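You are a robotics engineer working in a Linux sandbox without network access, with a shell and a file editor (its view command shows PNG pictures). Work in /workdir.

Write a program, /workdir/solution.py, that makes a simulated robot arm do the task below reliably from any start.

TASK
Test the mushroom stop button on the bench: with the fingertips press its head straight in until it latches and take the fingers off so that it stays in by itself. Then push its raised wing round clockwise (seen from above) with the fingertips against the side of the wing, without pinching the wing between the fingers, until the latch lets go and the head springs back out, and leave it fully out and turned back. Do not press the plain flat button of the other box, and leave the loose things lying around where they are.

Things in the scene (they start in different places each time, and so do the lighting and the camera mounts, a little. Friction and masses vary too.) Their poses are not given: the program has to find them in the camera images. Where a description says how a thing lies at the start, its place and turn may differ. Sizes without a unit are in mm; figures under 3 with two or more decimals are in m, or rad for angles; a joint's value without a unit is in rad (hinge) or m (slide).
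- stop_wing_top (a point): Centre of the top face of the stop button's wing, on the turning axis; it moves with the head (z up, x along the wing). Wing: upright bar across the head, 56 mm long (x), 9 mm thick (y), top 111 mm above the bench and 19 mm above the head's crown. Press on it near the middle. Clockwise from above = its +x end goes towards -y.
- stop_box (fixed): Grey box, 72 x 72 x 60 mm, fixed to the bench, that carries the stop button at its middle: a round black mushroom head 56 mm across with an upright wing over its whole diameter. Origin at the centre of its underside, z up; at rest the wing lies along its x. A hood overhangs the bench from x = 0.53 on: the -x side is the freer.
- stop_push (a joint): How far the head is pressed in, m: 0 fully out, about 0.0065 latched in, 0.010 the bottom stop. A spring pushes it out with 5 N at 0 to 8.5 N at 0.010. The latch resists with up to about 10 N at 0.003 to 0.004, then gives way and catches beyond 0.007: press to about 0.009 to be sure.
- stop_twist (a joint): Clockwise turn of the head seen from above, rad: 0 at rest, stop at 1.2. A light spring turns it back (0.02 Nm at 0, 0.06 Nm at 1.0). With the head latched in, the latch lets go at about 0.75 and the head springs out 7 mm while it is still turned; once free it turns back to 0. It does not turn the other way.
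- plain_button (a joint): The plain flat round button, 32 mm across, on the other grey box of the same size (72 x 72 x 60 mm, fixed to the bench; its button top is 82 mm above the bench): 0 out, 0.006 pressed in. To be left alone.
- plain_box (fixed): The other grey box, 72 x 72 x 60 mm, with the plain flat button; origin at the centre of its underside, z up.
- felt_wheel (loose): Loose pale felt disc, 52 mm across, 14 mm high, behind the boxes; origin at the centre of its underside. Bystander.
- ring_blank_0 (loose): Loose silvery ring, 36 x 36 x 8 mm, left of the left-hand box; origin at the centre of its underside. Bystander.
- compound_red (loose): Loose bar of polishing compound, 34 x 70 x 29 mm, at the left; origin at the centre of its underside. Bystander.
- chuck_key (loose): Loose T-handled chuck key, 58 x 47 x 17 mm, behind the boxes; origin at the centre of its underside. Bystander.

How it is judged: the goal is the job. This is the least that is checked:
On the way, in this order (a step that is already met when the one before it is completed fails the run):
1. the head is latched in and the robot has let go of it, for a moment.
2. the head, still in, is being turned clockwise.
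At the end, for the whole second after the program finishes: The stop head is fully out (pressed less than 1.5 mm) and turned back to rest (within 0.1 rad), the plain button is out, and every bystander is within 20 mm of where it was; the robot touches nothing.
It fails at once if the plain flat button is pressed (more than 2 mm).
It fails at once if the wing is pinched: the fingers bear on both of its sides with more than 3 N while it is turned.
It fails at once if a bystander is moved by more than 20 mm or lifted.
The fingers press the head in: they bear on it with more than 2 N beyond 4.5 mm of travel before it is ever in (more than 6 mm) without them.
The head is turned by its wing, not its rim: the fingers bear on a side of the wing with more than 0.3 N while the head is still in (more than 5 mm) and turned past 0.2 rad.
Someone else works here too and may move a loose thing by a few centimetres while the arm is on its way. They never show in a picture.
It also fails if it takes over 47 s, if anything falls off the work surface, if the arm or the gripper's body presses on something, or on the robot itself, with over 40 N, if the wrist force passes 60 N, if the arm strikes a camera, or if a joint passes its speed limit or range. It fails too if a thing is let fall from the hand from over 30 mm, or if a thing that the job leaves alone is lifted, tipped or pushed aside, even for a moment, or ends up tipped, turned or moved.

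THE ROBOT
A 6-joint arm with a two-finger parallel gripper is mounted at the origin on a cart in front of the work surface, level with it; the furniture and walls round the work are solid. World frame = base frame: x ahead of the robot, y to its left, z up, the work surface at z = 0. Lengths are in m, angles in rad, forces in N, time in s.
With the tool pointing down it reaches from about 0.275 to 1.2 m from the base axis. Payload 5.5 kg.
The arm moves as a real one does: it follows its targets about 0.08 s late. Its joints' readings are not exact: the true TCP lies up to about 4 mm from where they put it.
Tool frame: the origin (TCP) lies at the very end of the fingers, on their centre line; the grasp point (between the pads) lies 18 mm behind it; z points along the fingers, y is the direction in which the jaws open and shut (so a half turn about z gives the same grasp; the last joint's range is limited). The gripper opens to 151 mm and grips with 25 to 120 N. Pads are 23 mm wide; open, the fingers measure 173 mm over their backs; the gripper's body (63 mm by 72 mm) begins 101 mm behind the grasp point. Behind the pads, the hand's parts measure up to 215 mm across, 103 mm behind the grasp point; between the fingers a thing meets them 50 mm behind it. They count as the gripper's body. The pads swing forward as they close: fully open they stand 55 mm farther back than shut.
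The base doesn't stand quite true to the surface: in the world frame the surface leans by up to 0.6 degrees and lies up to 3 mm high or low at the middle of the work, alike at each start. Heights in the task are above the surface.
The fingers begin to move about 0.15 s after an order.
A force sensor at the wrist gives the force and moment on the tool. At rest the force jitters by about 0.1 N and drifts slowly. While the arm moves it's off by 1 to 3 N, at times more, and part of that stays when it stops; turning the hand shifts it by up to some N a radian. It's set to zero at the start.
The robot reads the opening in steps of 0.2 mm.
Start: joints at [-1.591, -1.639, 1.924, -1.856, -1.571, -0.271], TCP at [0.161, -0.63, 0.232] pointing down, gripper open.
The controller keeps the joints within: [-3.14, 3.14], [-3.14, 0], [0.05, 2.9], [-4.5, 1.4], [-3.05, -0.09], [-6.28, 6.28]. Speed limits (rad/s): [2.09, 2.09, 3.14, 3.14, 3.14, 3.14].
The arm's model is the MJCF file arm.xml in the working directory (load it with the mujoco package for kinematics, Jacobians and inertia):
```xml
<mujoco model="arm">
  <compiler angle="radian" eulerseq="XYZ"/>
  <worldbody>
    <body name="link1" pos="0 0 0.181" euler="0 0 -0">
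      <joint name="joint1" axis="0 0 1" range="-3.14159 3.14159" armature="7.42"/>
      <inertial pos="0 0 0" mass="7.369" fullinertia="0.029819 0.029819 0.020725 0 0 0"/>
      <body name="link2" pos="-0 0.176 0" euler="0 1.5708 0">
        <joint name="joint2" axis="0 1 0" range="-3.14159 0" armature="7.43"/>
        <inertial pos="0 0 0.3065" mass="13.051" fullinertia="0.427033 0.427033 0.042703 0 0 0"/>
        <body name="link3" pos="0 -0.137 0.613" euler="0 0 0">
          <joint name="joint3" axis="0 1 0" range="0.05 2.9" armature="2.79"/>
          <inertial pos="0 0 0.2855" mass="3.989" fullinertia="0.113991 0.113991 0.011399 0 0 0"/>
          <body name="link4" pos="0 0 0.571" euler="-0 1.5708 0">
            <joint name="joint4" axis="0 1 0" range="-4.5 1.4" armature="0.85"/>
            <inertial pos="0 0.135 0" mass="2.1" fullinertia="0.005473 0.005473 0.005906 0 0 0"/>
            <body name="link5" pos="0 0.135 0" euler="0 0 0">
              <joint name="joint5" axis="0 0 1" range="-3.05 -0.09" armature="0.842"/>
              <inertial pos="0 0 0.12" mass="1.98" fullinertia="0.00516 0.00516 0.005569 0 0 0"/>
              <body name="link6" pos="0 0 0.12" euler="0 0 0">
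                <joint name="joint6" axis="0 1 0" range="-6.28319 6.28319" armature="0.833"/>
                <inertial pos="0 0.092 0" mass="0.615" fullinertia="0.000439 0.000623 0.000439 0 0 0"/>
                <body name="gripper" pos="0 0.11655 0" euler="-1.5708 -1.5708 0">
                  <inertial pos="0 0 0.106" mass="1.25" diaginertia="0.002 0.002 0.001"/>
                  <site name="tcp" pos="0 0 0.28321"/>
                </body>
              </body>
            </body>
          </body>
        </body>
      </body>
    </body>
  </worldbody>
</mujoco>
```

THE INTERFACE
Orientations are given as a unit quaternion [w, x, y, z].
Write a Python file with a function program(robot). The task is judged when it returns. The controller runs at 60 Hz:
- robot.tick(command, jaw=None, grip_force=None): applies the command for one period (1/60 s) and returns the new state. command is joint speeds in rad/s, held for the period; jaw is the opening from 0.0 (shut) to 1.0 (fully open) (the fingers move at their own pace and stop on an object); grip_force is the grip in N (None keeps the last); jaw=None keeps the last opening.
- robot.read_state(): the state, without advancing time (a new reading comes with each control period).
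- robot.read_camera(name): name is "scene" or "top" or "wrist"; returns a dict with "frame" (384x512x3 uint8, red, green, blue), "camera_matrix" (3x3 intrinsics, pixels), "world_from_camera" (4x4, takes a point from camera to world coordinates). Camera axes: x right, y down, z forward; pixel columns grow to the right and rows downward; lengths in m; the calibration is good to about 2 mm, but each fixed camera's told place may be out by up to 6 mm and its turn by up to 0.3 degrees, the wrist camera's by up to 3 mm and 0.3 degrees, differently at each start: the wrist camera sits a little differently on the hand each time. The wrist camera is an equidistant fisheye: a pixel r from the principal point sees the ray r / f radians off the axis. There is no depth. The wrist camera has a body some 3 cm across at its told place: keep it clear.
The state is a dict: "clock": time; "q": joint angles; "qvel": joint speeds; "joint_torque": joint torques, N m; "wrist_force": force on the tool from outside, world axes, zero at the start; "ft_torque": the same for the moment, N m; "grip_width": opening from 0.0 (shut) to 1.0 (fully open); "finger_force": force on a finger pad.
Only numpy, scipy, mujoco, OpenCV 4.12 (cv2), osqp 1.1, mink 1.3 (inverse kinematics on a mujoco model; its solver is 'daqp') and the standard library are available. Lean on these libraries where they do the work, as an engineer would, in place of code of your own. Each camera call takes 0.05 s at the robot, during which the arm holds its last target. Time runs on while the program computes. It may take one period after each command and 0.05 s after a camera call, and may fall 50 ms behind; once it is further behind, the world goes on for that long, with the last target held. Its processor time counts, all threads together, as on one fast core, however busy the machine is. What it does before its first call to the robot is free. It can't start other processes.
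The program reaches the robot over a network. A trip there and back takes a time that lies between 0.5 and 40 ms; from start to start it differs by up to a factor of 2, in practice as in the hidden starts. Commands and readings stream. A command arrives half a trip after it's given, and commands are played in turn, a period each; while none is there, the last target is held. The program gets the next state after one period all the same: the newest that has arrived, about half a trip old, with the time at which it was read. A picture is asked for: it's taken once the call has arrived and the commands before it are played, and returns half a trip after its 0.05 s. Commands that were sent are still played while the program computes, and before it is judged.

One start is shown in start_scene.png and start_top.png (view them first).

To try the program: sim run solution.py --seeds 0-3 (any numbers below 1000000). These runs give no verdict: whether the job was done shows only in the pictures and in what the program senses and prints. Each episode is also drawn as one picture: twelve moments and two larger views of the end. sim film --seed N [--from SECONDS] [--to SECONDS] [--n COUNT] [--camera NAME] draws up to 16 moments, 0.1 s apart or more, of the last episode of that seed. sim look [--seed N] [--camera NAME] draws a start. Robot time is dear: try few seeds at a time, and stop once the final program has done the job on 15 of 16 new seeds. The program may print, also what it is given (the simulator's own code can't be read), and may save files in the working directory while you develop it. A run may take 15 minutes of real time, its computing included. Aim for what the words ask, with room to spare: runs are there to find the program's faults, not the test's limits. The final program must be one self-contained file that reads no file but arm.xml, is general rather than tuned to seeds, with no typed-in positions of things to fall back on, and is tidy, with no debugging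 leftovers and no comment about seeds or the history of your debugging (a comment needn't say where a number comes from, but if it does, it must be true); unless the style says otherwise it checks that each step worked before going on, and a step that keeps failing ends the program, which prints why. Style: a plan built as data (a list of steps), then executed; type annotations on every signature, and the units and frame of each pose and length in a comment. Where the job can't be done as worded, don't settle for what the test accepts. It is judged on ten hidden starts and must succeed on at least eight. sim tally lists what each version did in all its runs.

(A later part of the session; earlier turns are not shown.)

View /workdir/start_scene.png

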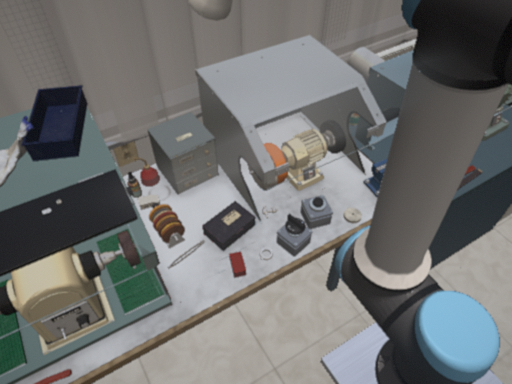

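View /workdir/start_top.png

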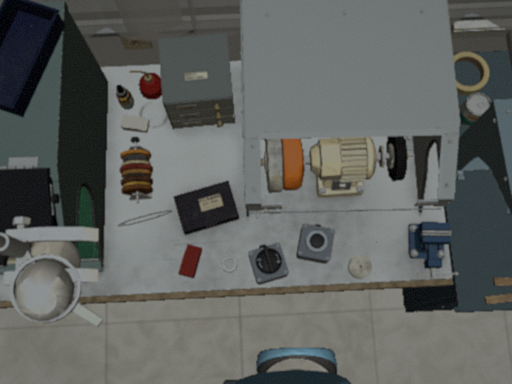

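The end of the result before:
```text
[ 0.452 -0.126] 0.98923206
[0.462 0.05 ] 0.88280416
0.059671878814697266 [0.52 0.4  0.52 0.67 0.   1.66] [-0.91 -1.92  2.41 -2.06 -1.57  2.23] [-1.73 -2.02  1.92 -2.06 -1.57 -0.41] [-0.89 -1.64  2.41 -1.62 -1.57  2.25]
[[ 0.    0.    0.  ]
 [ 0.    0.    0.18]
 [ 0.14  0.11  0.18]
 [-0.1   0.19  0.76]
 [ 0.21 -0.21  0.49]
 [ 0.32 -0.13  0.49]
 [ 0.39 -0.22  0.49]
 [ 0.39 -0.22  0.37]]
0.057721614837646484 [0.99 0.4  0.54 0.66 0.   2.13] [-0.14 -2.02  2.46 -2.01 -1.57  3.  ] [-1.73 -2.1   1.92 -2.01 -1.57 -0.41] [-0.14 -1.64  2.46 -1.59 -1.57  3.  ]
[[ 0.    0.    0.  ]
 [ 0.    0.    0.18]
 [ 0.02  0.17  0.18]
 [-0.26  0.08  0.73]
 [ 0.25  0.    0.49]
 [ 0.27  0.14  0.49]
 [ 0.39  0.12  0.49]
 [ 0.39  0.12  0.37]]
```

```bash
cd /workdir; sim run dev/look.py --seeds 0-1; cat > dev/v5.py <<'E'
import pickle,glob,cv2,numpy as np
fs=sorted(glob.glob('dev/look_*pkl'))
d=pickle.load(open(fs[0],'rb'))
ims=[w['frame'] for w in d['w']]+[d['top2']['frame'],d['scene2']['frame'],pickle.load(open(fs[1],'rb'))['w'][1]['frame']]
cv2.imwrite('dev/o.png',np.vstack([np.hstack(ims[i:i+3]) for i in (0,3,6)])[...,::-1])
E
python dev/v5.py
```

View /workdir/dev/o.png

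```text
seed 0: ran (14.95 s)
  peaks (forces smoothed over 0.04 s; joint_speed as a share of its limit): {'wrist_N': 1.05, 'joint_speed': 0.64}
  printed:
    [0.462 0.05 ] [ 0.1613025  -0.6296687   0.23199871] 1.8216151972029815
seed 1: ran (14.96 s)
  peaks (forces smoothed over 0.04 s; joint_speed as a share of its limit): {'wrist_N': 1.06, 'joint_speed': 0.56}
  printed:
    [ 0.452 -0.126] [ 0.16131261 -0.62968374  0.23200542] 1.821592025113109
seed 0 drawn, picture: /workdir/pics/film_4_0.png
seed 1 drawn, picture: /workdir/pics/film_4_1.png
2 run
```

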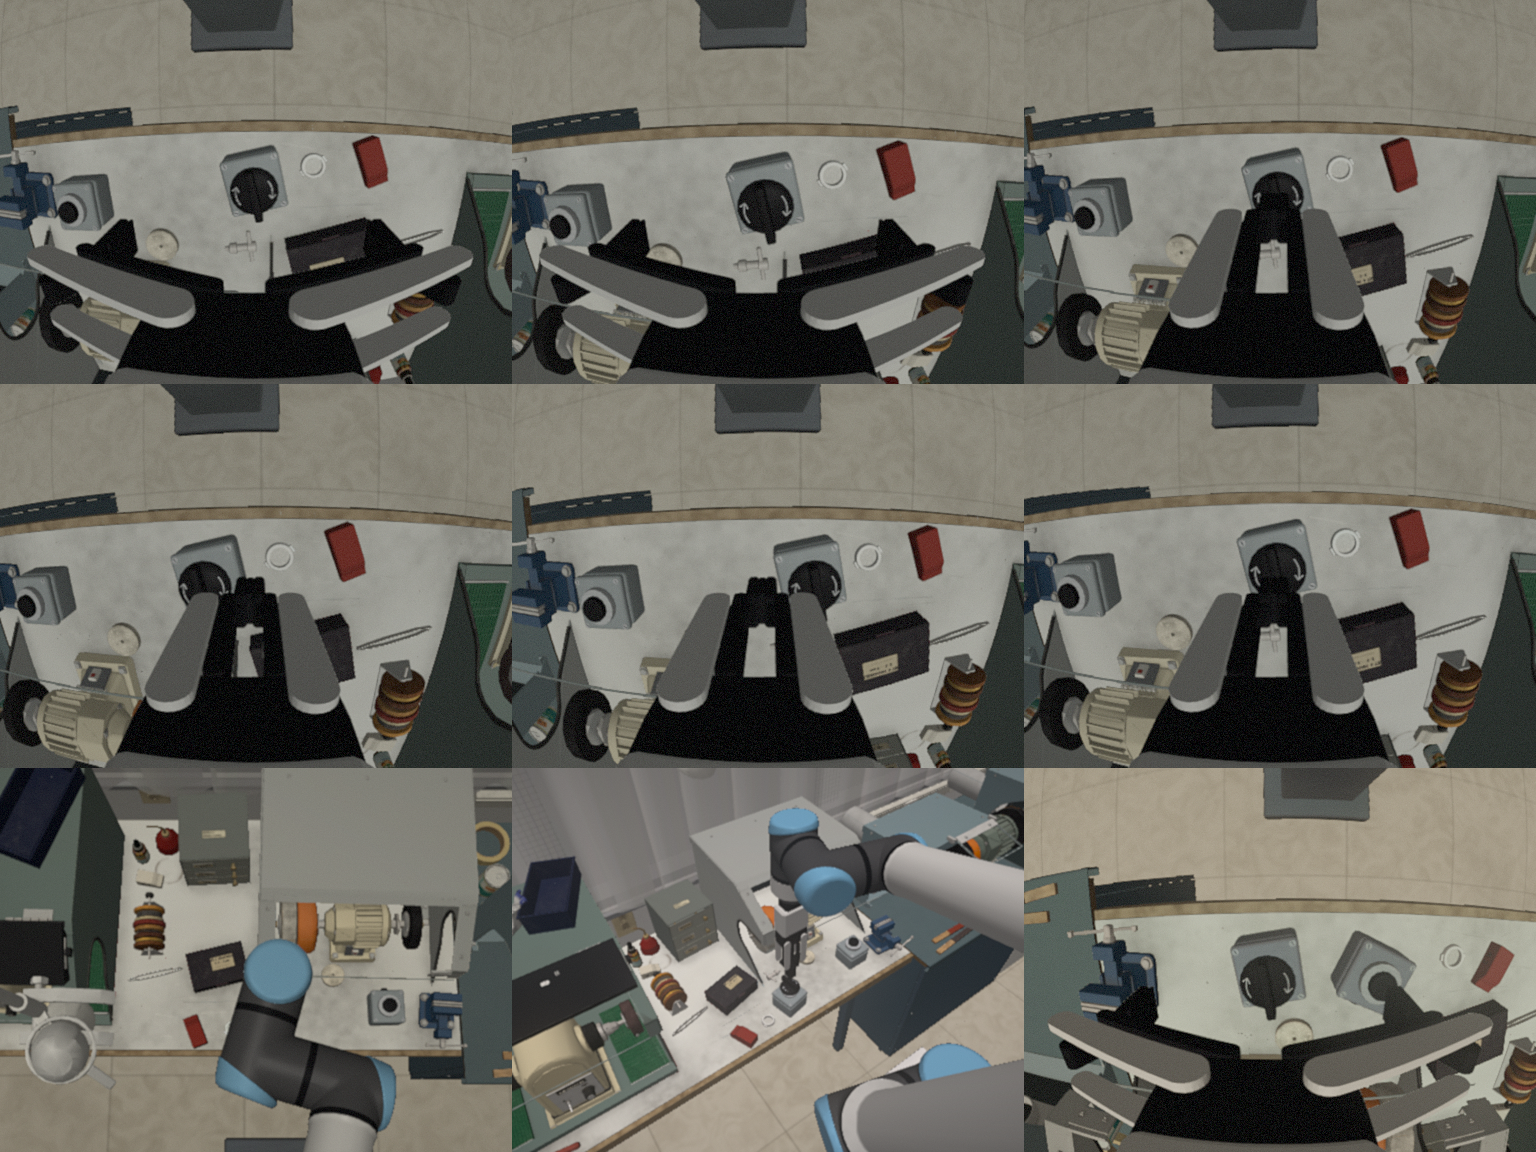

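```bash
cd /workdir; cat > dev/v6.py <<'E'
import pickle,glob,cv2,numpy as np
fs=sorted(glob.glob('dev/look_*pkl'))
def proj(c,P):
    T=c['world_from_camera'];p=(P-T[:3,3])@T[:3,:3];r=np.hypot(p[...,0],p[...,1]);th=np.arctan2(r,p[...,2]);K=c['camera_matrix']
    return p[...,:2]*(th/r)[...,None]*K[0,0]+K[:2,2]
ims=[]
for f in fs:
  d=pickle.load(open(f,'rb'))
  for i in (1,3,5):
    w=d['w'][i];im=w['frame'][125:255,192:322];im=(255*(im/255.)**.55).astype('u1');im=cv2.resize(im,None,fx=5,fy=5,interpolation=cv2.INTER_CUBIC)
    p,R=w['tcp'];print((R.T@(w['world_from_camera'][:3,3]-p)).round(4))
    if i>1:
      for a in(-.0115,.0115):
        for b in (-.011,0,.011):
            u=(proj(w,p+R@[a,b,0])-[192,125]+.5)*5;cv2.circle(im,tuple(u.astype(int)),3,(255,0,0),-1)
    ims.append(im)
cv2.imwrite('dev/o.png',np.vstack([np.hstack(ims[i:i+3]) for i in (0,3)])[...,::-1])
L=d['log'];np.set_printoptions(precision=4,suppress=True,linewidth=200);print(L[::25])
E
python dev/v6.py
```

View /workdir/dev/o.png

```text
[ 0.0833  0.0072 -0.2231]
[ 0.0833  0.0072 -0.2231]
[ 0.0833  0.0072 -0.2231]
[ 0.0833  0.0072 -0.2231]
[ 0.0833  0.0072 -0.2231]
[ 0.0833  0.0072 -0.2231]
[[ 0.1333  0.1613 -0.6297  0.232   0.1613 -0.6297  0.232   0.0151  0.032  -0.073  -0.0076  0.0051 -0.0098  0.9995]
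 [ 0.55    0.1522 -0.6074  0.2451  0.156  -0.6166  0.2395  0.546  -0.1617  0.0054 -0.1265 -0.0543  0.0033  0.9995]
 [ 0.9667  0.1231 -0.5364  0.2869  0.1295 -0.5521  0.2776  0.4868  0.2212 -0.1135 -0.0047  0.0079 -0.0008  0.9995]
 [ 1.3833  0.1018 -0.4844  0.3174  0.1042 -0.4904  0.3141  0.1852  0.9769  0.5846  0.1204  0.0466 -0.0035  0.9995]
 [ 1.8     0.1011 -0.4797  0.32    0.1002 -0.4799  0.32   -0.1976 -0.0585  0.2483 -0.0055  0.0327 -0.0038  0.9995]
 [ 2.2167  0.1289 -0.4701  0.3188  0.1194 -0.4736  0.3192 -0.421  -0.3919 -0.4342 -0.0442  0.0889 -0.0058  0.9995]
 [ 2.6333  0.2042 -0.4338  0.3156  0.1857 -0.4442  0.3164 -1.3979 -0.988   0.4538 -0.0783  0.0713 -0.0274  0.9995]
 [ 3.05    0.3005 -0.358   0.3108  0.2813 -0.3766  0.3119 -3.0961 -2.279  -0.6958 -0.0699 -0.018  -0.0231  0.9995]
 [ 3.4667  0.3751 -0.2572  0.3058  0.3629 -0.278   0.3068 -4.4979 -0.0408  0.1709  0.0218 -0.0573 -0.0269  0.9995]
 [ 3.8833  0.411  -0.1715  0.302   0.4063 -0.186   0.3026 -5.919   1.1827 -0.2573  0.078  -0.0264 -0.0079  0.9995]
 [ 4.3     0.4211 -0.1307  0.3002  0.4202 -0.1352  0.3004 -6.1638  2.2385 -0.0508  0.0787  0.0166 -0.0049  0.9995]
 [ 4.7167  0.4221 -0.126   0.2994  0.422  -0.126   0.3    -6.6517  1.8806  0.1171  0.0201  0.0497  0.0175  0.9995]
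 [ 5.1333  0.4257 -0.126   0.2554  0.4247 -0.1261  0.2701 -6.2626  2.0021  0.8722  0.0108  0.0457  0.0026  0.9995]
 [ 5.55    0.4312 -0.126   0.1892  0.4303 -0.1259  0.1986 -6.1349  1.7243 -0.3937  0.0179  0.026   0.0085  0.9995]
 [ 5.9667  0.432  -0.126   0.18    0.432  -0.126   0.1799 -6.8557  1.9574  0.0766 -0.0029  0.0436  0.0079  0.9995]
 [ 6.45    0.432  -0.126   0.1695  0.4322 -0.1261  0.1759 -6.4094  1.809   0.8091  0.0231  0.0518  0.0063  0.9995]
 [ 6.8667  0.432  -0.126   0.1312  0.4319 -0.1259  0.1354 -6.3034  2.1436 -0.7926  0.0229  0.0449  0.0023  0.9995]
 [ 7.2833  0.432  -0.126   0.13    0.432  -0.126   0.13   -6.4165  1.813   0.1131  0.0071  0.0367  0.0109  0.9995]
 [ 7.7667  0.432  -0.126   0.1549  0.4319 -0.126   0.1478 -6.6003  1.4502  0.5659 -0.0037  0.042   0.0025  0.9995]
 [ 8.1833  0.432  -0.126   0.16    0.432  -0.126   0.16   -6.3402  1.8458 -0.0592  0.0131  0.0474  0.004   0.9591]
 [ 8.6     0.432  -0.126   0.16    0.432  -0.126   0.16   -6.5556  1.9026 -0.2684  0.0045  0.0354 -0.0021  0.4985]
 [ 9.0167  0.432  -0.126   0.16    0.432  -0.126   0.16   -6.5147  1.8557 -0.0046  0.0123  0.044   0.0049  0.0558]
 [ 9.4333  0.432  -0.126   0.16    0.432  -0.126   0.16   -6.4109  1.9205  0.0104  0.0147  0.0438  0.0182  0.    ]
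 [ 9.9167  0.432  -0.1252  0.1597  0.432  -0.126   0.16   -6.5984  1.5435  0.1151 -0.0236  0.0351 -0.0038  0.    ]
 [10.3333  0.432  -0.0881  0.1448  0.432  -0.0974  0.1486 -6.1764  1.5892 -0.1597  0.0438  0.0257  0.007   0.    ]
 [10.75    0.432  -0.076   0.14    0.432  -0.0759  0.14   -6.4534  1.8974  0.0805  0.0143  0.0402  0.0132  0.    ]
 [11.2333  0.432  -0.0864  0.14    0.432  -0.0797  0.1399 -6.6119  2.9972  0.2015  0.1834  0.0318  0.008   0.    ]
 [11.65    0.432  -0.155   0.14    0.4321 -0.1408  0.14   -6.7603  1.0143  0.1284 -0.0643  0.0474  0.0002 -0.    ]
 [12.0667  0.432  -0.176   0.14    0.432  -0.176   0.14   -6.4877  1.5107  0.0585 -0.0076  0.0307  0.0024  0.    ]
 [12.55    0.4341 -0.1708  0.139   0.4326 -0.1746  0.1397 -6.6939  1.1732  0.5561 -0.1193  0.0967  0.0013 -0.    ]
 [12.9667  0.4503 -0.1301  0.1308  0.4476 -0.1368  0.1321 -6.2921  2.5693  0.3406  0.1298  0.0113  0.009   0.    ]
 [13.3833  0.452  -0.126   0.13    0.452  -0.126   0.13   -6.6592  1.9813  0.164   0.0249  0.0427 -0.0037  0.    ]]
```

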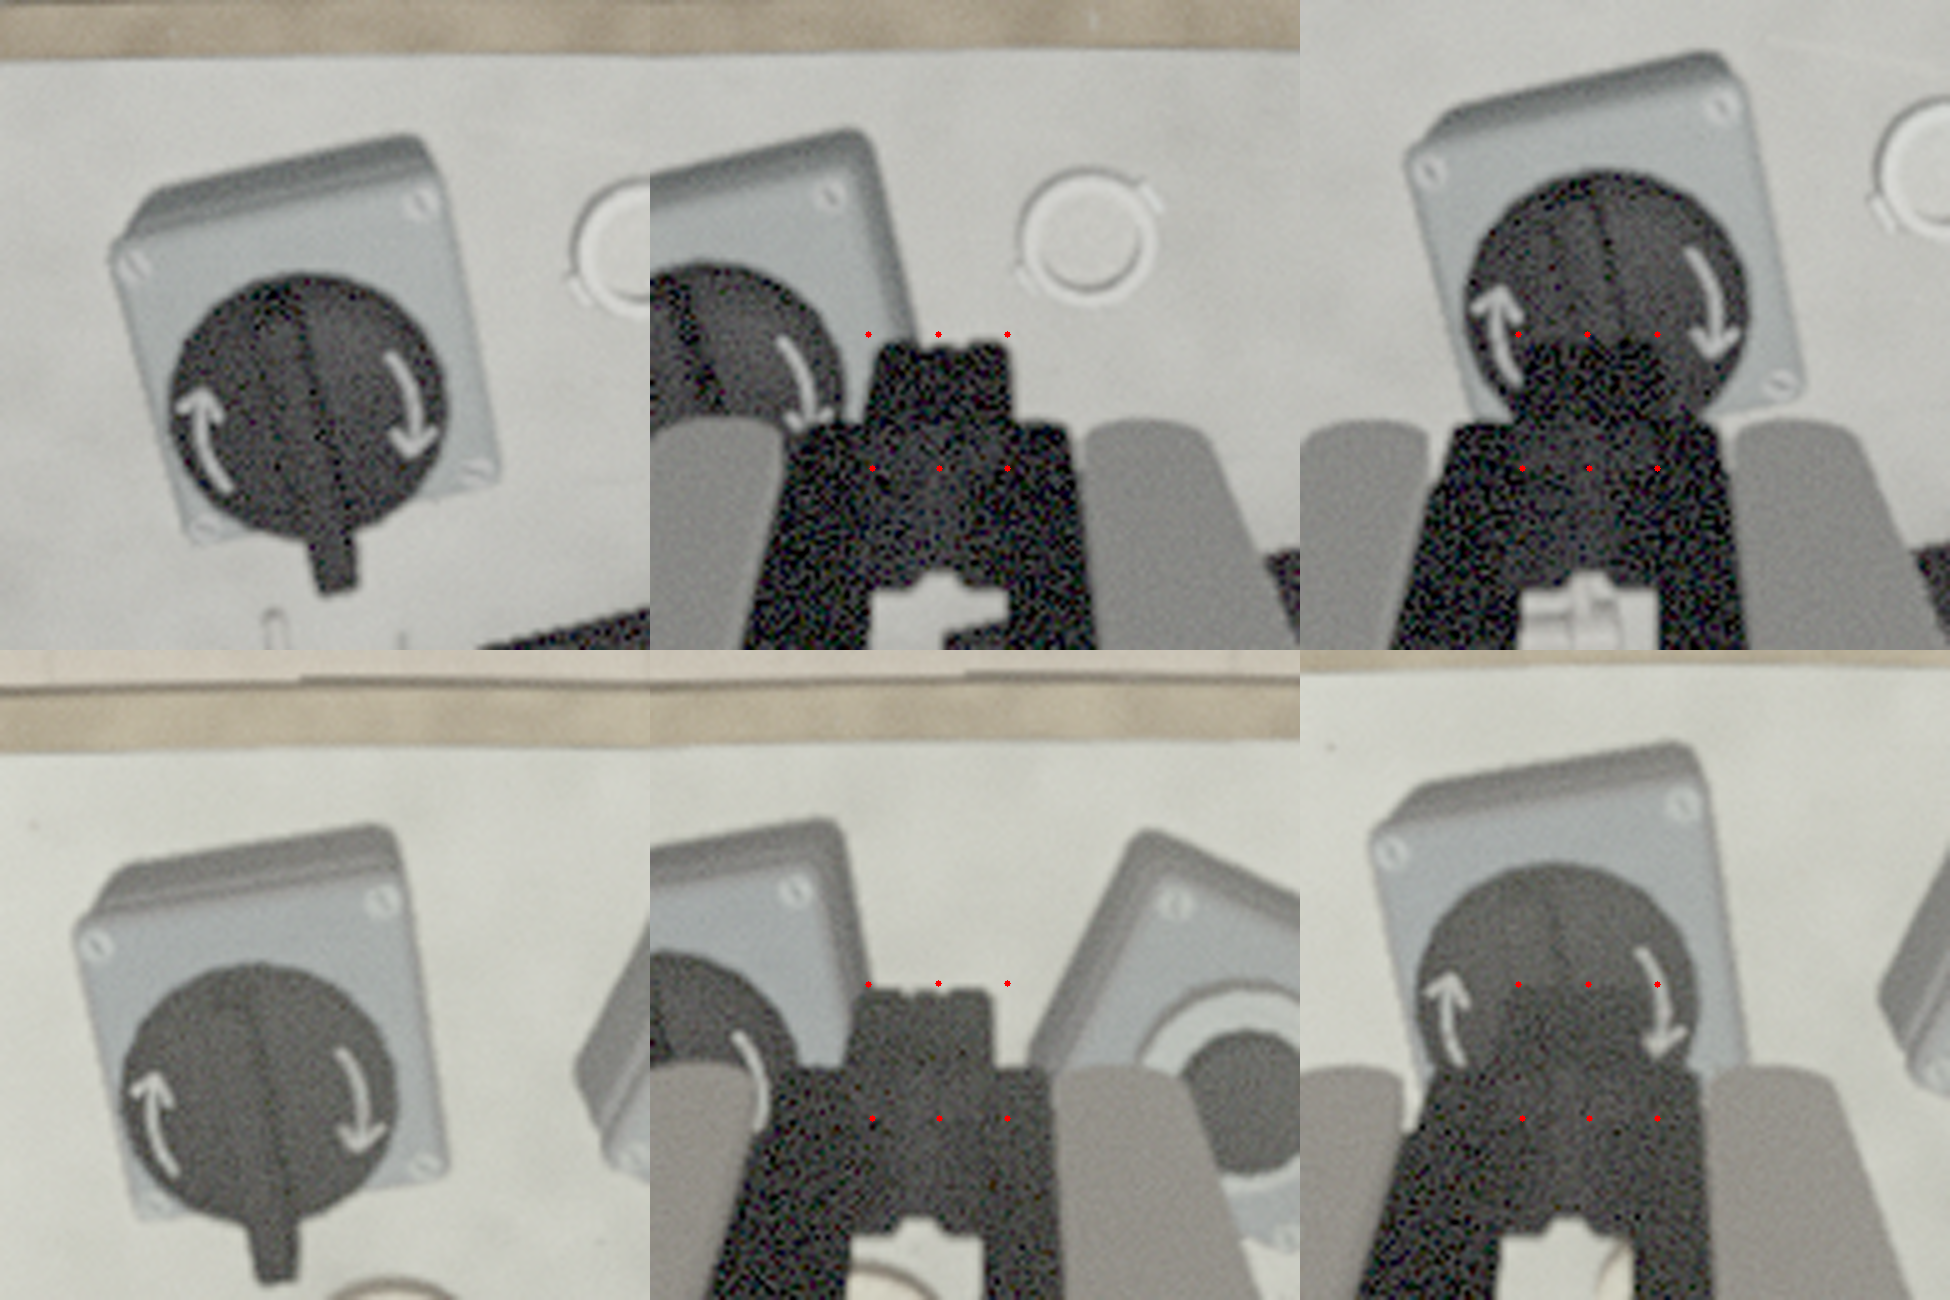

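```bash
cd /workdir; cat > solution.py <<'E'
"""Test a mushroom stop button: press it in until it latches, then turn its wing to release it.

The top camera finds the button and the wrist camera measures it. The shut fingers press on the
middle of the wing, and one corner of them then pushes the wing's near end round. After each of
the two the wrist camera checks how far in and how far round the head is.

Units are m, rad, s and N. Positions are in the world frame (x ahead, y left, z up) unless a
comment says otherwise; a yaw is anticlockwise from world x, seen from above.
"""
from __future__ import annotations

from dataclasses import dataclass
from typing import Any, Callable

import cv2
import mink
import mujoco
import numpy as np
from scipy.ndimage import gaussian_filter1d
from scipy.optimize import least_squares
from scipy.spatial.transform import Rotation

Array = np.ndarray
Picture = dict[str, Any]  # as robot.read_camera returns it
Path = Callable[[float], tuple[Array, float]]  # progress 0..1 -> TCP (m, world), hand yaw (rad)

PERIOD = 1 / 60  # s
TIME_LIMIT = 47.0  # s

# The button.
HEAD_RADIUS = 0.028  # m
WING_TOP = 0.111  # m above the bench, head out
WING_HALF_THICKNESS = 0.0045  # m
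RIM_BELOW_WING = 0.030  # m from the wing's top down to the head's outline
ARROW_YAW = np.pi / 2  # rad from the wing to the line through the two arrows on the head
LATCHED_DEPTH = 0.0045  # m; a head that stays in by more than this is latched
OUT_DEPTH = 0.0015  # m; a head that is in by less than this is out
REST_TWIST = 0.1  # rad; a head that is turned by less than this is at rest

# The strip of bench that is searched: within reach and in front of the hood (m, world).
SEARCH_X = (0.30, 0.53)
SEARCH_Y = (-0.45, 0.45)

# The hand.
TIP_CORNER = np.array([0.0115, 0.011])  # m, TCP to the pushing corner, world axes at hand yaw 0
GRIP_FORCE = 60.0  # N

# The motions.
TRAVEL_HEIGHT = 0.32  # m, TCP above the bench
TRAVEL_RADIUS = 0.48  # m, TCP from the base axis as the swing to the bench begins
STAND_BACK = 0.03  # m, TCP short of the button in x, away from the hood, to look at it
LOOK_HEIGHT = 0.135  # m, TCP above the bench
HOVER = 0.010  # m, TCP above the wing's top
PRESS_DEPTH = 0.0092  # m
TIP_BELOW_WING = 0.015  # m under the top of the wing when out: above the crown even then
PUSH_RADIUS = 0.022  # m along the wing from the axis to the pushing corner
START_TWIST = -0.5  # rad; the corner comes down this far short of the wing
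RELEASE_TWIST = 0.98  # rad; midway between the latch letting go and the end stop
RETRY_TWIST = 0.15  # rad further on each new try

# Changes of wrist force that end a motion (N).
TOUCH_FORCE = 2.5
BUMP_FORCE = 8.0
TURN_FORCE = 12.0
TRAVEL_FORCE = 20.0
PRESS_FORCE = 25.0


class StepFailed(Exception):
    """A step did not have the effect it is meant to have."""


def require(condition: bool, complaint: str) -> None:
    """Fail the current step unless the condition holds."""
    if not condition:
        raise StepFailed(complaint)


def turned(vector: Array, yaw: float) -> Array:
    """A horizontal vector (x, y) turned anticlockwise by yaw (rad)."""
    return Rotation.from_euler("z", yaw).apply([*vector, 0.0])[:2]


def wing_angle(yaw: float) -> float:
    """The yaw (rad) of a bar, which is the same after half a turn, brought into -pi/2..pi/2."""
    return float((yaw + np.pi / 2) % np.pi - np.pi / 2)


# ---------------------------------------------------------------------------------------- vision

def brightness(picture: Picture, xy: Array, height: float, fisheye: bool) -> Array:
    """Grey levels seen at a 2-D array of points xy (m, world) in a level plane at height (m)."""
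    pose, matrix = picture["world_from_camera"], picture["camera_matrix"]
    points = np.dstack([xy, np.full(xy.shape[:2], height)])
    rays = (points - pose[:3, 3]) @ pose[:3, :3]  # m, camera frame
    plane = rays[..., :2] / rays[..., 2:]
    if fisheye:
        tangent = np.maximum(np.linalg.norm(plane, axis=-1, keepdims=True), 1e-9)
        plane = plane * np.arctan(tangent) / tangent
    pixels = (plane @ matrix[:2, :2].T + matrix[:2, 2]).astype(np.float32)
    grey = cv2.cvtColor(picture["frame"], cv2.COLOR_RGB2GRAY).astype(np.float32)
    return cv2.remap(grey, pixels, None, cv2.INTER_LINEAR, borderMode=cv2.BORDER_REPLICATE)


def find_dark_disc(picture: Picture, x_range: tuple[float, float], y_range: tuple[float, float],
                   fisheye: bool) -> Array:
    """Centre (x, y in m, world) of the best head-sized dark disc within the ranges (m, world)."""
    cell, reach = 0.002, HEAD_RADIUS + 0.010  # m
    offsets = np.arange(-reach, reach + cell / 2, cell)  # m
    border = len(offsets) // 2
    axes = [np.arange(low - reach, high + reach, cell) for low, high in (x_range, y_range)]
    xy = np.dstack(np.meshgrid(*axes, indexing="ij"))
    shade = np.log(brightness(picture, xy, WING_TOP - RIM_BELOW_WING, fisheye) + 10.0)

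    dx, dy = np.meshgrid(offsets, offsets, indexing="ij")
    radius, bearing = np.hypot(dx, dy), np.arctan2(dy, dx)
    contrasts = []
    for direction in np.arange(8) * np.pi / 4:
        sector = np.cos(bearing - direction) > np.cos(np.pi / 8)
        outside = sector & (radius > HEAD_RADIUS + cell) & (radius < reach)
        inside = sector & (radius > 0.6 * HEAD_RADIUS) & (radius < HEAD_RADIUS - cell)
        contrasts.append(cv2.filter2D(shade, -1, outside / outside.sum() - inside / inside.sum()))
    # Scored by its weaker half, since only a disc of this size has an edge all the way round.
    inner = np.s_[border:-border, border:-border]
    score = np.sort(contrasts, axis=0)[:4].mean(axis=0)[inner]
    require(score.max() > 0.25, "no black mushroom head is to be seen")
    return xy[inner][np.unravel_index(score.argmax(), score.shape)]


@dataclass(frozen=True)
class Sighting:
    """The head as the wrist camera sees it."""

    eye: Array  # m, world: the camera
    ray: Array  # world direction from the camera to the centre of the head's outline
    yaw: float  # rad, world: the wing

    def axis(self, wing_top: float) -> Array:
        """The turning axis (x, y in m, world), given the wing's top (z in m, world)."""
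        return (self.eye + self.ray * (wing_top - RIM_BELOW_WING - self.eye[2]) / self.ray[2])[:2]

    def wing_top(self, axis: Array) -> float:
        """The wing's top (z in m, world), given the turning axis (x, y in m, world)."""
        along = (axis - self.eye[:2]) @ self.ray[:2] / (self.ray[:2] @ self.ray[:2])
        return float(self.eye[2] + along * self.ray[2] + RIM_BELOW_WING)


def sight_head(picture: Picture, guess: Array) -> Sighting:
    """Measure the head near guess (x, y in m, world): place by its outline, yaw by its arrows."""
    height = WING_TOP - RIM_BELOW_WING  # m, world
    slack = 0.025  # m
    centre = find_dark_disc(picture, (guess[0] - slack, guess[0] + slack),
                            (guess[1] - slack, guess[1] + slack), fisheye=True)
    bearings = np.linspace(0.0, 2 * np.pi, 180, endpoint=False)
    spokes = np.column_stack([np.cos(bearings), np.sin(bearings)])

    def polar(radii: Array) -> Array:
        """Grey levels by bearing and by radius (m) about the current centre."""
        return brightness(picture, centre + spokes[:, None] * radii[:, None], height, fisheye=True)

    def off_circle(circle: Array, points: Array) -> Array:
        """Distances (m) of points (m, world) from a circle (x, y, radius in m, world)."""
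        return np.linalg.norm(points - circle[:2], axis=1) - circle[2]

    for band in (0.005, 0.003):  # m either side of the expected outline
        radii = HEAD_RADIUS + np.arange(-band, band, 0.0001)
        slope = gaussian_filter1d(polar(radii), 5, axis=1, order=1, mode="nearest")
        outline = centre + spokes * radii[slope.argmax(axis=1), None]
        fit = least_squares(off_circle, [*centre, HEAD_RADIUS], args=(outline,), loss="cauchy",
                            f_scale=0.0003, x_scale=0.001)
        centre = fit.x[:2]
    require(abs(fit.x[2] - HEAD_RADIUS) < 0.002 and np.mean(abs(fit.fun) < 0.001) > 0.6,
            "the thing under the hand has not the outline of the mushroom head")

    face = polar(np.arange(0.5, 0.92, 0.01) * HEAD_RADIUS)
    face -= np.median(face)
    paint = np.maximum(face - 0.4 * np.percentile(face, 99), 0.0).sum(axis=1)
    pair = paint @ np.exp(2j * bearings)
    require(abs(pair) > 0.6 * paint.sum(), "the arrows on the head cannot be made out")
    eye = picture["world_from_camera"][:3, 3]
    return Sighting(eye, np.append(centre, height) - eye, wing_angle(np.angle(pair) / 2 - ARROW_YAW))


# ---------------------------------------------------------------------------------------- motion

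class Arm:
    """Moves the TCP with the fingers pointing down; at hand yaw 0 the wrist camera is towards -x."""

    def __init__(self, robot: Any) -> None:
        model = mujoco.MjModel.from_xml_path("arm.xml")
        self.task = mink.FrameTask("tcp", "site", position_cost=1.0, orientation_cost=0.5)
        self.robot = robot
        self.state = robot.read_state()
        self.commanded = mink.Configuration(model, np.array(self.state["q"]))
        self.measured = mink.Configuration(model)
        speeds = {model.joint(joint).name: 1.9 for joint in range(model.njnt)}  # rad/s
        self.limits = [mink.ConfigurationLimit(model), mink.VelocityLimit(model, speeds)]
        start = self.commanded.get_transform_frame_to_world("tcp", "site")
        towards_camera = start.rotation().as_matrix()[:, 0]
        self.target = start.translation().copy()  # m, world
        self.yaw = float(np.arctan2(-towards_camera[1], -towards_camera[0]))  # rad, world
        self.jaw = 1.0
        self.force_zero = np.zeros(3)  # N, world

    def position(self) -> Array:
        """The TCP (m, world) by the joints' readings."""
        self.measured.update(np.array(self.state["q"]))
        return self.measured.get_transform_frame_to_world("tcp", "site").translation().copy()

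    def force(self) -> Array:
        """The force on the tool (N, world) since the sensor was last zeroed."""
        return self.state["wrist_force"] - self.force_zero

    def tick(self, target: Array, yaw: float) -> None:
        """Command the TCP (m, world) and the hand's yaw (rad, world) for one period."""
        rotation = mink.SO3.from_z_radians(yaw) @ mink.SO3.from_y_radians(np.pi)
        self.task.set_target(mink.SE3.from_rotation_and_translation(rotation, target))
        speeds = mink.solve_ik(self.commanded, [self.task], PERIOD, "daqp", damping=1e-8,
                               limits=self.limits)
        self.commanded.integrate_inplace(speeds, PERIOD)
        self.target, self.yaw = target, yaw
        self.state = self.robot.tick(speeds, jaw=self.jaw, grip_force=GRIP_FORCE)

    def hold(self, duration: float) -> None:
        """Stand still for duration (s)."""
        for _ in range(round(duration / PERIOD)):
            self.tick(self.target, self.yaw)

    def settle(self) -> None:
        """Come to rest and zero the force sensor; the hand must be touching nothing."""
        self.hold(0.25)
        readings = []
        for _ in range(6):
            self.hold(PERIOD)
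            readings.append(self.state["wrist_force"])
        self.force_zero = np.mean(readings, axis=0)

    def set_jaw(self, opening: float) -> None:
        """Open (1.0) or shut (0.0) the fingers and wait until they are there."""
        self.jaw = opening
        deadline = self.state["clock"] + 2.5  # s
        while abs(self.state["grip_width"] - opening) > 0.005:
            require(self.state["clock"] < deadline, "the fingers are blocked")
            self.hold(PERIOD)

    def follow(self, path: Path, duration: float, force_limit: float) -> bool:
        """Follow a path in duration (s), from rest to rest; False if force_limit (N) cut it short."""
        count = round(duration / PERIOD)
        for index in range(1, count + 1):
            self.tick(*path(0.5 - 0.5 * np.cos(np.pi * index / count)))
            if np.linalg.norm(self.force()) > force_limit:
                return False
        return True

    def line(self, goal: Array, yaw: float) -> Path:
        """The straight path from here to the TCP goal (m, world) and hand yaw (rad, world)."""
        start, start_yaw = self.target, self.yaw
        return lambda s: (start + s * (goal - start), start_yaw + s * (yaw - start_yaw))

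    def swing(self, goal: Array, yaw: float) -> Path:
        """The path round the base from here to the TCP goal (m, world) and hand yaw (rad, world)."""
        start, end = (np.array([np.hypot(*point[:2]), np.arctan2(point[1], point[0]), point[2], turn])
                      for point, turn in ((self.target, self.yaw), (goal, yaw)))

        def path(s: float) -> tuple[Array, float]:
            radius, bearing, height, hand_yaw = start + s * (end - start)
            return np.array([radius * np.cos(bearing), radius * np.sin(bearing), height]), hand_yaw

        return path

    def move(self, goal: Array, yaw: float, duration: float,
             force_limit: float = BUMP_FORCE) -> None:
        """Move freely to the TCP goal (m, world) and hand yaw (rad, world) in duration (s)."""
        require(self.follow(self.line(goal, yaw), duration, force_limit),
                "the hand met something on its way")

    def lift(self, height: float, duration: float) -> None:
        """Rise straight to height (m, world), if below it, whatever the hand is bearing on."""
        if self.target[2] < height - 1e-6:
            self.follow(self.line(np.append(self.target[:2], height), self.yaw), duration, np.inf)

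    def feel_down(self, lowest: float) -> float:
        """Creep down, at most to lowest (m, world); the TCP's height (m, world) at the touch."""
        speed = 0.008  # m/s
        while self.force()[2] < TOUCH_FORCE:
            require(self.target[2] > lowest, "the fingertips did not meet the wing")
            self.tick(self.target - [0.0, 0.0, speed * PERIOD], self.yaw)
        return float(self.position()[2])


# ----------------------------------------------------------------------------------------- steps

@dataclass
class Job:
    """The arm and what is known of the button so far."""

    arm: Arm
    axis: Array | None = None  # m, world: x, y of the head's turning axis
    look_from: Array | None = None  # m, world: the TCP for every wrist picture
    at_rest: Sighting | None = None  # the head before it was touched
    wing_top: float | None = None  # m, world: z of the wing's top with the head out, by touch
    turns_tried: int = 0


def look(job: Job) -> Sighting:
    """Go to the looking place, open the fingers out of the way and measure the head."""
    arm = job.arm
    arm.lift(LOOK_HEIGHT, 0.6)
    arm.jaw = 1.0
    arm.move(job.look_from, 0.0, 0.6)
    arm.set_jaw(1.0)
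    arm.settle()
    return sight_head(arm.robot.read_camera("wrist"), job.axis)


def head_state(job: Job) -> tuple[float, float]:
    """How far the head is in (m) and turned clockwise (rad), with the hand off it."""
    seen = look(job)
    depth = job.wing_top - seen.wing_top(job.axis)
    twist = wing_angle(job.at_rest.yaw - seen.yaw)
    print(f"  the head is {1000 * depth:.1f} mm in and turned by {twist:.2f} rad")
    return depth, twist


def find_button(job: Job) -> None:
    """Find the black head in the top camera's picture."""
    job.axis = find_dark_disc(job.arm.robot.read_camera("top"), SEARCH_X, SEARCH_Y, fisheye=False)
    job.look_from = np.array([job.axis[0] - STAND_BACK, job.axis[1], LOOK_HEIGHT])


def go_to_button(job: Job) -> None:
    """Rise, swing round to the bench and come down in front of the hood."""
    arm = job.arm
    raised = np.append(TRAVEL_RADIUS * arm.target[:2] / np.linalg.norm(arm.target[:2]), TRAVEL_HEIGHT)
    arm.move(raised, arm.yaw, 1.3, TRAVEL_FORCE)
    above = np.append(job.look_from[:2], TRAVEL_HEIGHT)
    require(arm.follow(arm.swing(above, 0.0), 3.0, TRAVEL_FORCE), "the hand met something on its way")
    arm.settle()
    arm.move(job.look_from, 0.0, 1.5)


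def check_arrived(job: Job) -> None:
    """The joints' readings put the hand at the looking place."""
    job.arm.settle()
    require(np.linalg.norm(job.arm.position() - job.look_from) < 0.003, "the hand fell short")


def measure_head(job: Job) -> None:
    """Measure the untouched head from close by."""
    job.at_rest = sight_head(job.arm.robot.read_camera("wrist"), job.axis)
    job.axis = job.at_rest.axis(WING_TOP)


def press_head(job: Job) -> None:
    """Touch the middle of the wing with the shut fingertips, press it in and let go."""
    arm = job.arm
    arm.lift(LOOK_HEIGHT, 0.6)
    arm.set_jaw(0.0)
    arm.move(np.append(job.axis, WING_TOP + HOVER), 0.0, 0.8)
    arm.settle()
    touch = arm.feel_down(WING_TOP - 2 * HOVER)
    if job.wing_top is None:
        job.wing_top = touch
        job.axis = job.at_rest.axis(touch)
    bottom = np.append(arm.target[:2], job.wing_top - PRESS_DEPTH)
    arm.follow(arm.line(bottom, arm.yaw), 1.5, PRESS_FORCE)
    arm.hold(0.3)
    arm.lift(job.wing_top + HOVER, 0.9)


def check_latched(job: Job) -> None:
    """The head stays in by itself."""
    depth, _ = head_state(job)
    require(depth > LATCHED_DEPTH, "the head did not stay in")


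def turn_wing(job: Job) -> None:
    """Push the wing's near end round with a corner of the shut fingers, then ease it back."""
    arm = job.arm
    # With this fixed yaw the same corner leads at the release and the hand stays clear of the hood.
    yaw = job.at_rest.yaw / 2  # rad, world
    height = job.wing_top - TIP_BELOW_WING  # m, world
    end_twist = RELEASE_TWIST + RETRY_TWIST * job.turns_tried  # rad
    job.turns_tried += 1
    reached = START_TWIST  # rad

    def tcp_at(twist: float) -> Array:
        """The TCP (m, world) that puts the corner on the side of the wing at twist (rad)."""
        contact = np.array([-PUSH_RADIUS, -WING_HALF_THICKNESS])  # m, wing frame
        corner = job.axis + turned(contact, job.at_rest.yaw - twist)
        return np.append(corner - turned(TIP_CORNER, yaw), height)

    def arc_to(twist: float) -> Path:
        """The path from the twist reached so far to twist (rad)."""
        start = reached

        def path(s: float) -> tuple[Array, float]:
            nonlocal reached
            reached = start + s * (twist - start)
            return tcp_at(reached), yaw

        return path

    arm.lift(LOOK_HEIGHT, 0.6)
    arm.jaw = 0.0
    arm.move(np.append(tcp_at(START_TWIST)[:2], LOOK_HEIGHT), yaw, 0.9)
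    arm.set_jaw(0.0)
    arm.settle()
    arm.move(tcp_at(START_TWIST), yaw, 1.5)
    arm.settle()
    arm.follow(arc_to(end_twist), 3.0, TURN_FORCE)
    arm.hold(0.4)
    arm.follow(arc_to(START_TWIST), 1.6, np.inf)


def check_released(job: Job) -> None:
    """The head is fully out and turned back."""
    depth, twist = head_state(job)
    require(depth < OUT_DEPTH, "the head did not spring out")
    require(abs(twist) < REST_TWIST, "the head did not turn back")


def withdraw(job: Job) -> None:
    """Take the hand well up from the button."""
    job.arm.lift((LOOK_HEIGHT + TRAVEL_HEIGHT) / 2, 1.0)
    job.arm.hold(0.3)


@dataclass(frozen=True)
class Step:
    """One step of the plan. Its action and its check raise StepFailed if it did not work."""

    name: str
    action: Callable[[Job], None]
    check: Callable[[Job], None] | None  # None where the action tests its own result
    tries: int
    duration: float  # s that one try may take


PLAN = [
    Step("find the stop button", find_button, None, tries=3, duration=0.5),
    Step("go to the button", go_to_button, check_arrived, tries=1, duration=7.0),
    Step("measure the head", measure_head, None, tries=3, duration=0.5),
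    Step("press the head in", press_head, check_latched, tries=2, duration=10.0),
    Step("turn the wing", turn_wing, check_released, tries=2, duration=12.0),
    Step("withdraw", withdraw, None, tries=1, duration=1.5),
]


def execute(step: Step, job: Job) -> bool:
    """Try a step until it works or its tries or the time run out; True if it worked."""
    for attempt in range(1, step.tries + 1):
        clock = job.arm.state["clock"]  # s
        if clock + step.duration > TIME_LIMIT:
            print(f"  no time is left to {step.name}")
            return False
        print(f"{clock:4.1f} s: {step.name}")
        try:
            step.action(job)
            if step.check is not None:
                step.check(job)
            return True
        except StepFailed as reason:
            print(f"  try {attempt} of {step.tries} failed: {reason}")
    return False


def program(robot: Any) -> None:
    """Execute the plan, and stop with the fingers off the button at a step that keeps failing."""
    cv2.setNumThreads(1)
    job = Job(Arm(robot))
    for step in PLAN:
        if not execute(step, job):
            job.arm.lift(LOOK_HEIGHT, 0.6)
            print(f"Stopped: could not {step.name}.")
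            return
    print("Done: the head latched in, was released by its wing and is out and turned back.")
E
cat > dev/t2.py <<'E'
import sys;sys.path.insert(0,'.')
import solution as S,pickle,glob,cv2,numpy as np,time
np.set_printoptions(precision=4,suppress=True)
ims=[]
for f in sorted(glob.glob('dev/look_*pkl')):
    d=pickle.load(open(f,'rb'));t=time.time();c=S.find_dark_disc(d['top'],S.SEARCH_X,S.SEARCH_Y,False);print('coarse',c,time.time()-t)
    for w in d['w'][:2]:
        t=time.time();s=S.sight_head(w,c);a=s.axis(.111);print(a,np.degrees(s.yaw),time.time()-t)
    g=np.arange(.06,-.06,-.00025);xy=np.dstack(np.meshgrid(g,g,indexing='ij'))
    xy=a+xy@np.array([[np.cos(s.yaw),np.sin(s.yaw)],[-np.sin(s.yaw),np.cos(s.yaw)]])
    row=[]
    for z in (.06,.081,.111):
        im=cv2.cvtColor((255*(S.brightness(w,xy,z,True)/255)**.6).astype('u1'),cv2.COLOR_GRAY2BGR)
        if z==.06: cv2.rectangle(im,(96,96),(384,384),(0,0,255))
        if z==.081: cv2.circle(im,(240,240),112,(0,0,255))
        if z==.111: cv2.rectangle(im,(222,128),(258,352),(0,0,255))
        row.append(im)
    ims.append(np.hstack(row))
cv2.imwrite('dev/o.png',np.vstack(ims))
top=d['top'];ims=[]
for i in range(5,29):
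    p=dict(top,frame=cv2.imread(f'pics/look_{i}.png')[...,::-1].copy())
    print(i,S.find_dark_disc(p,S.SEARCH_X,S.SEARCH_Y,False),end='; ')
E
python dev/t2.py
```

View /workdir/dev/o.png

```text
coarse [0.464 0.05 ] 0.041539907455444336
[0.4619 0.0521] 6.275086766283382 0.01679372787475586
[0.462  0.0522] 4.266893792363591 0.01389455795288086
coarse [ 0.452 -0.126] 0.03331446647644043
[ 0.4603 -0.1336] -0.2555865284750994 0.013498067855834961
[ 0.4604 -0.1337] 0.13787929940535856 0.011791467666625977
5 [0.45  0.004]; 6 [0.406 0.064]; 7 [ 0.42  -0.118]; 8 [ 0.484 -0.188]; 9 [ 0.438 -0.172]; 10 [ 0.428 -0.032]; 11 [ 0.446 -0.152]; 12 [ 0.44  -0.026]; 13 [ 0.414 -0.136]; 14 [ 0.462 -0.212]; 15 [ 0.44  -0.196]; 16 [ 0.41  -0.082]; 17 [ 0.39  -0.198]; 18 [ 0.466 -0.014]; 19 [ 0.438 -0.11 ]; 20 [ 0.476 -0.066]; 21 [ 0.44  -0.006]; 22 [ 0.44  -0.156]; 23 [ 0.432 -0.012]; 24 [0.426 0.076]; 25 [ 0.43 -0.05]; 26 [ 0.452 -0.176]; 27 [ 0.45  -0.124]; 28 [ 0.364 -0.2  ];
```

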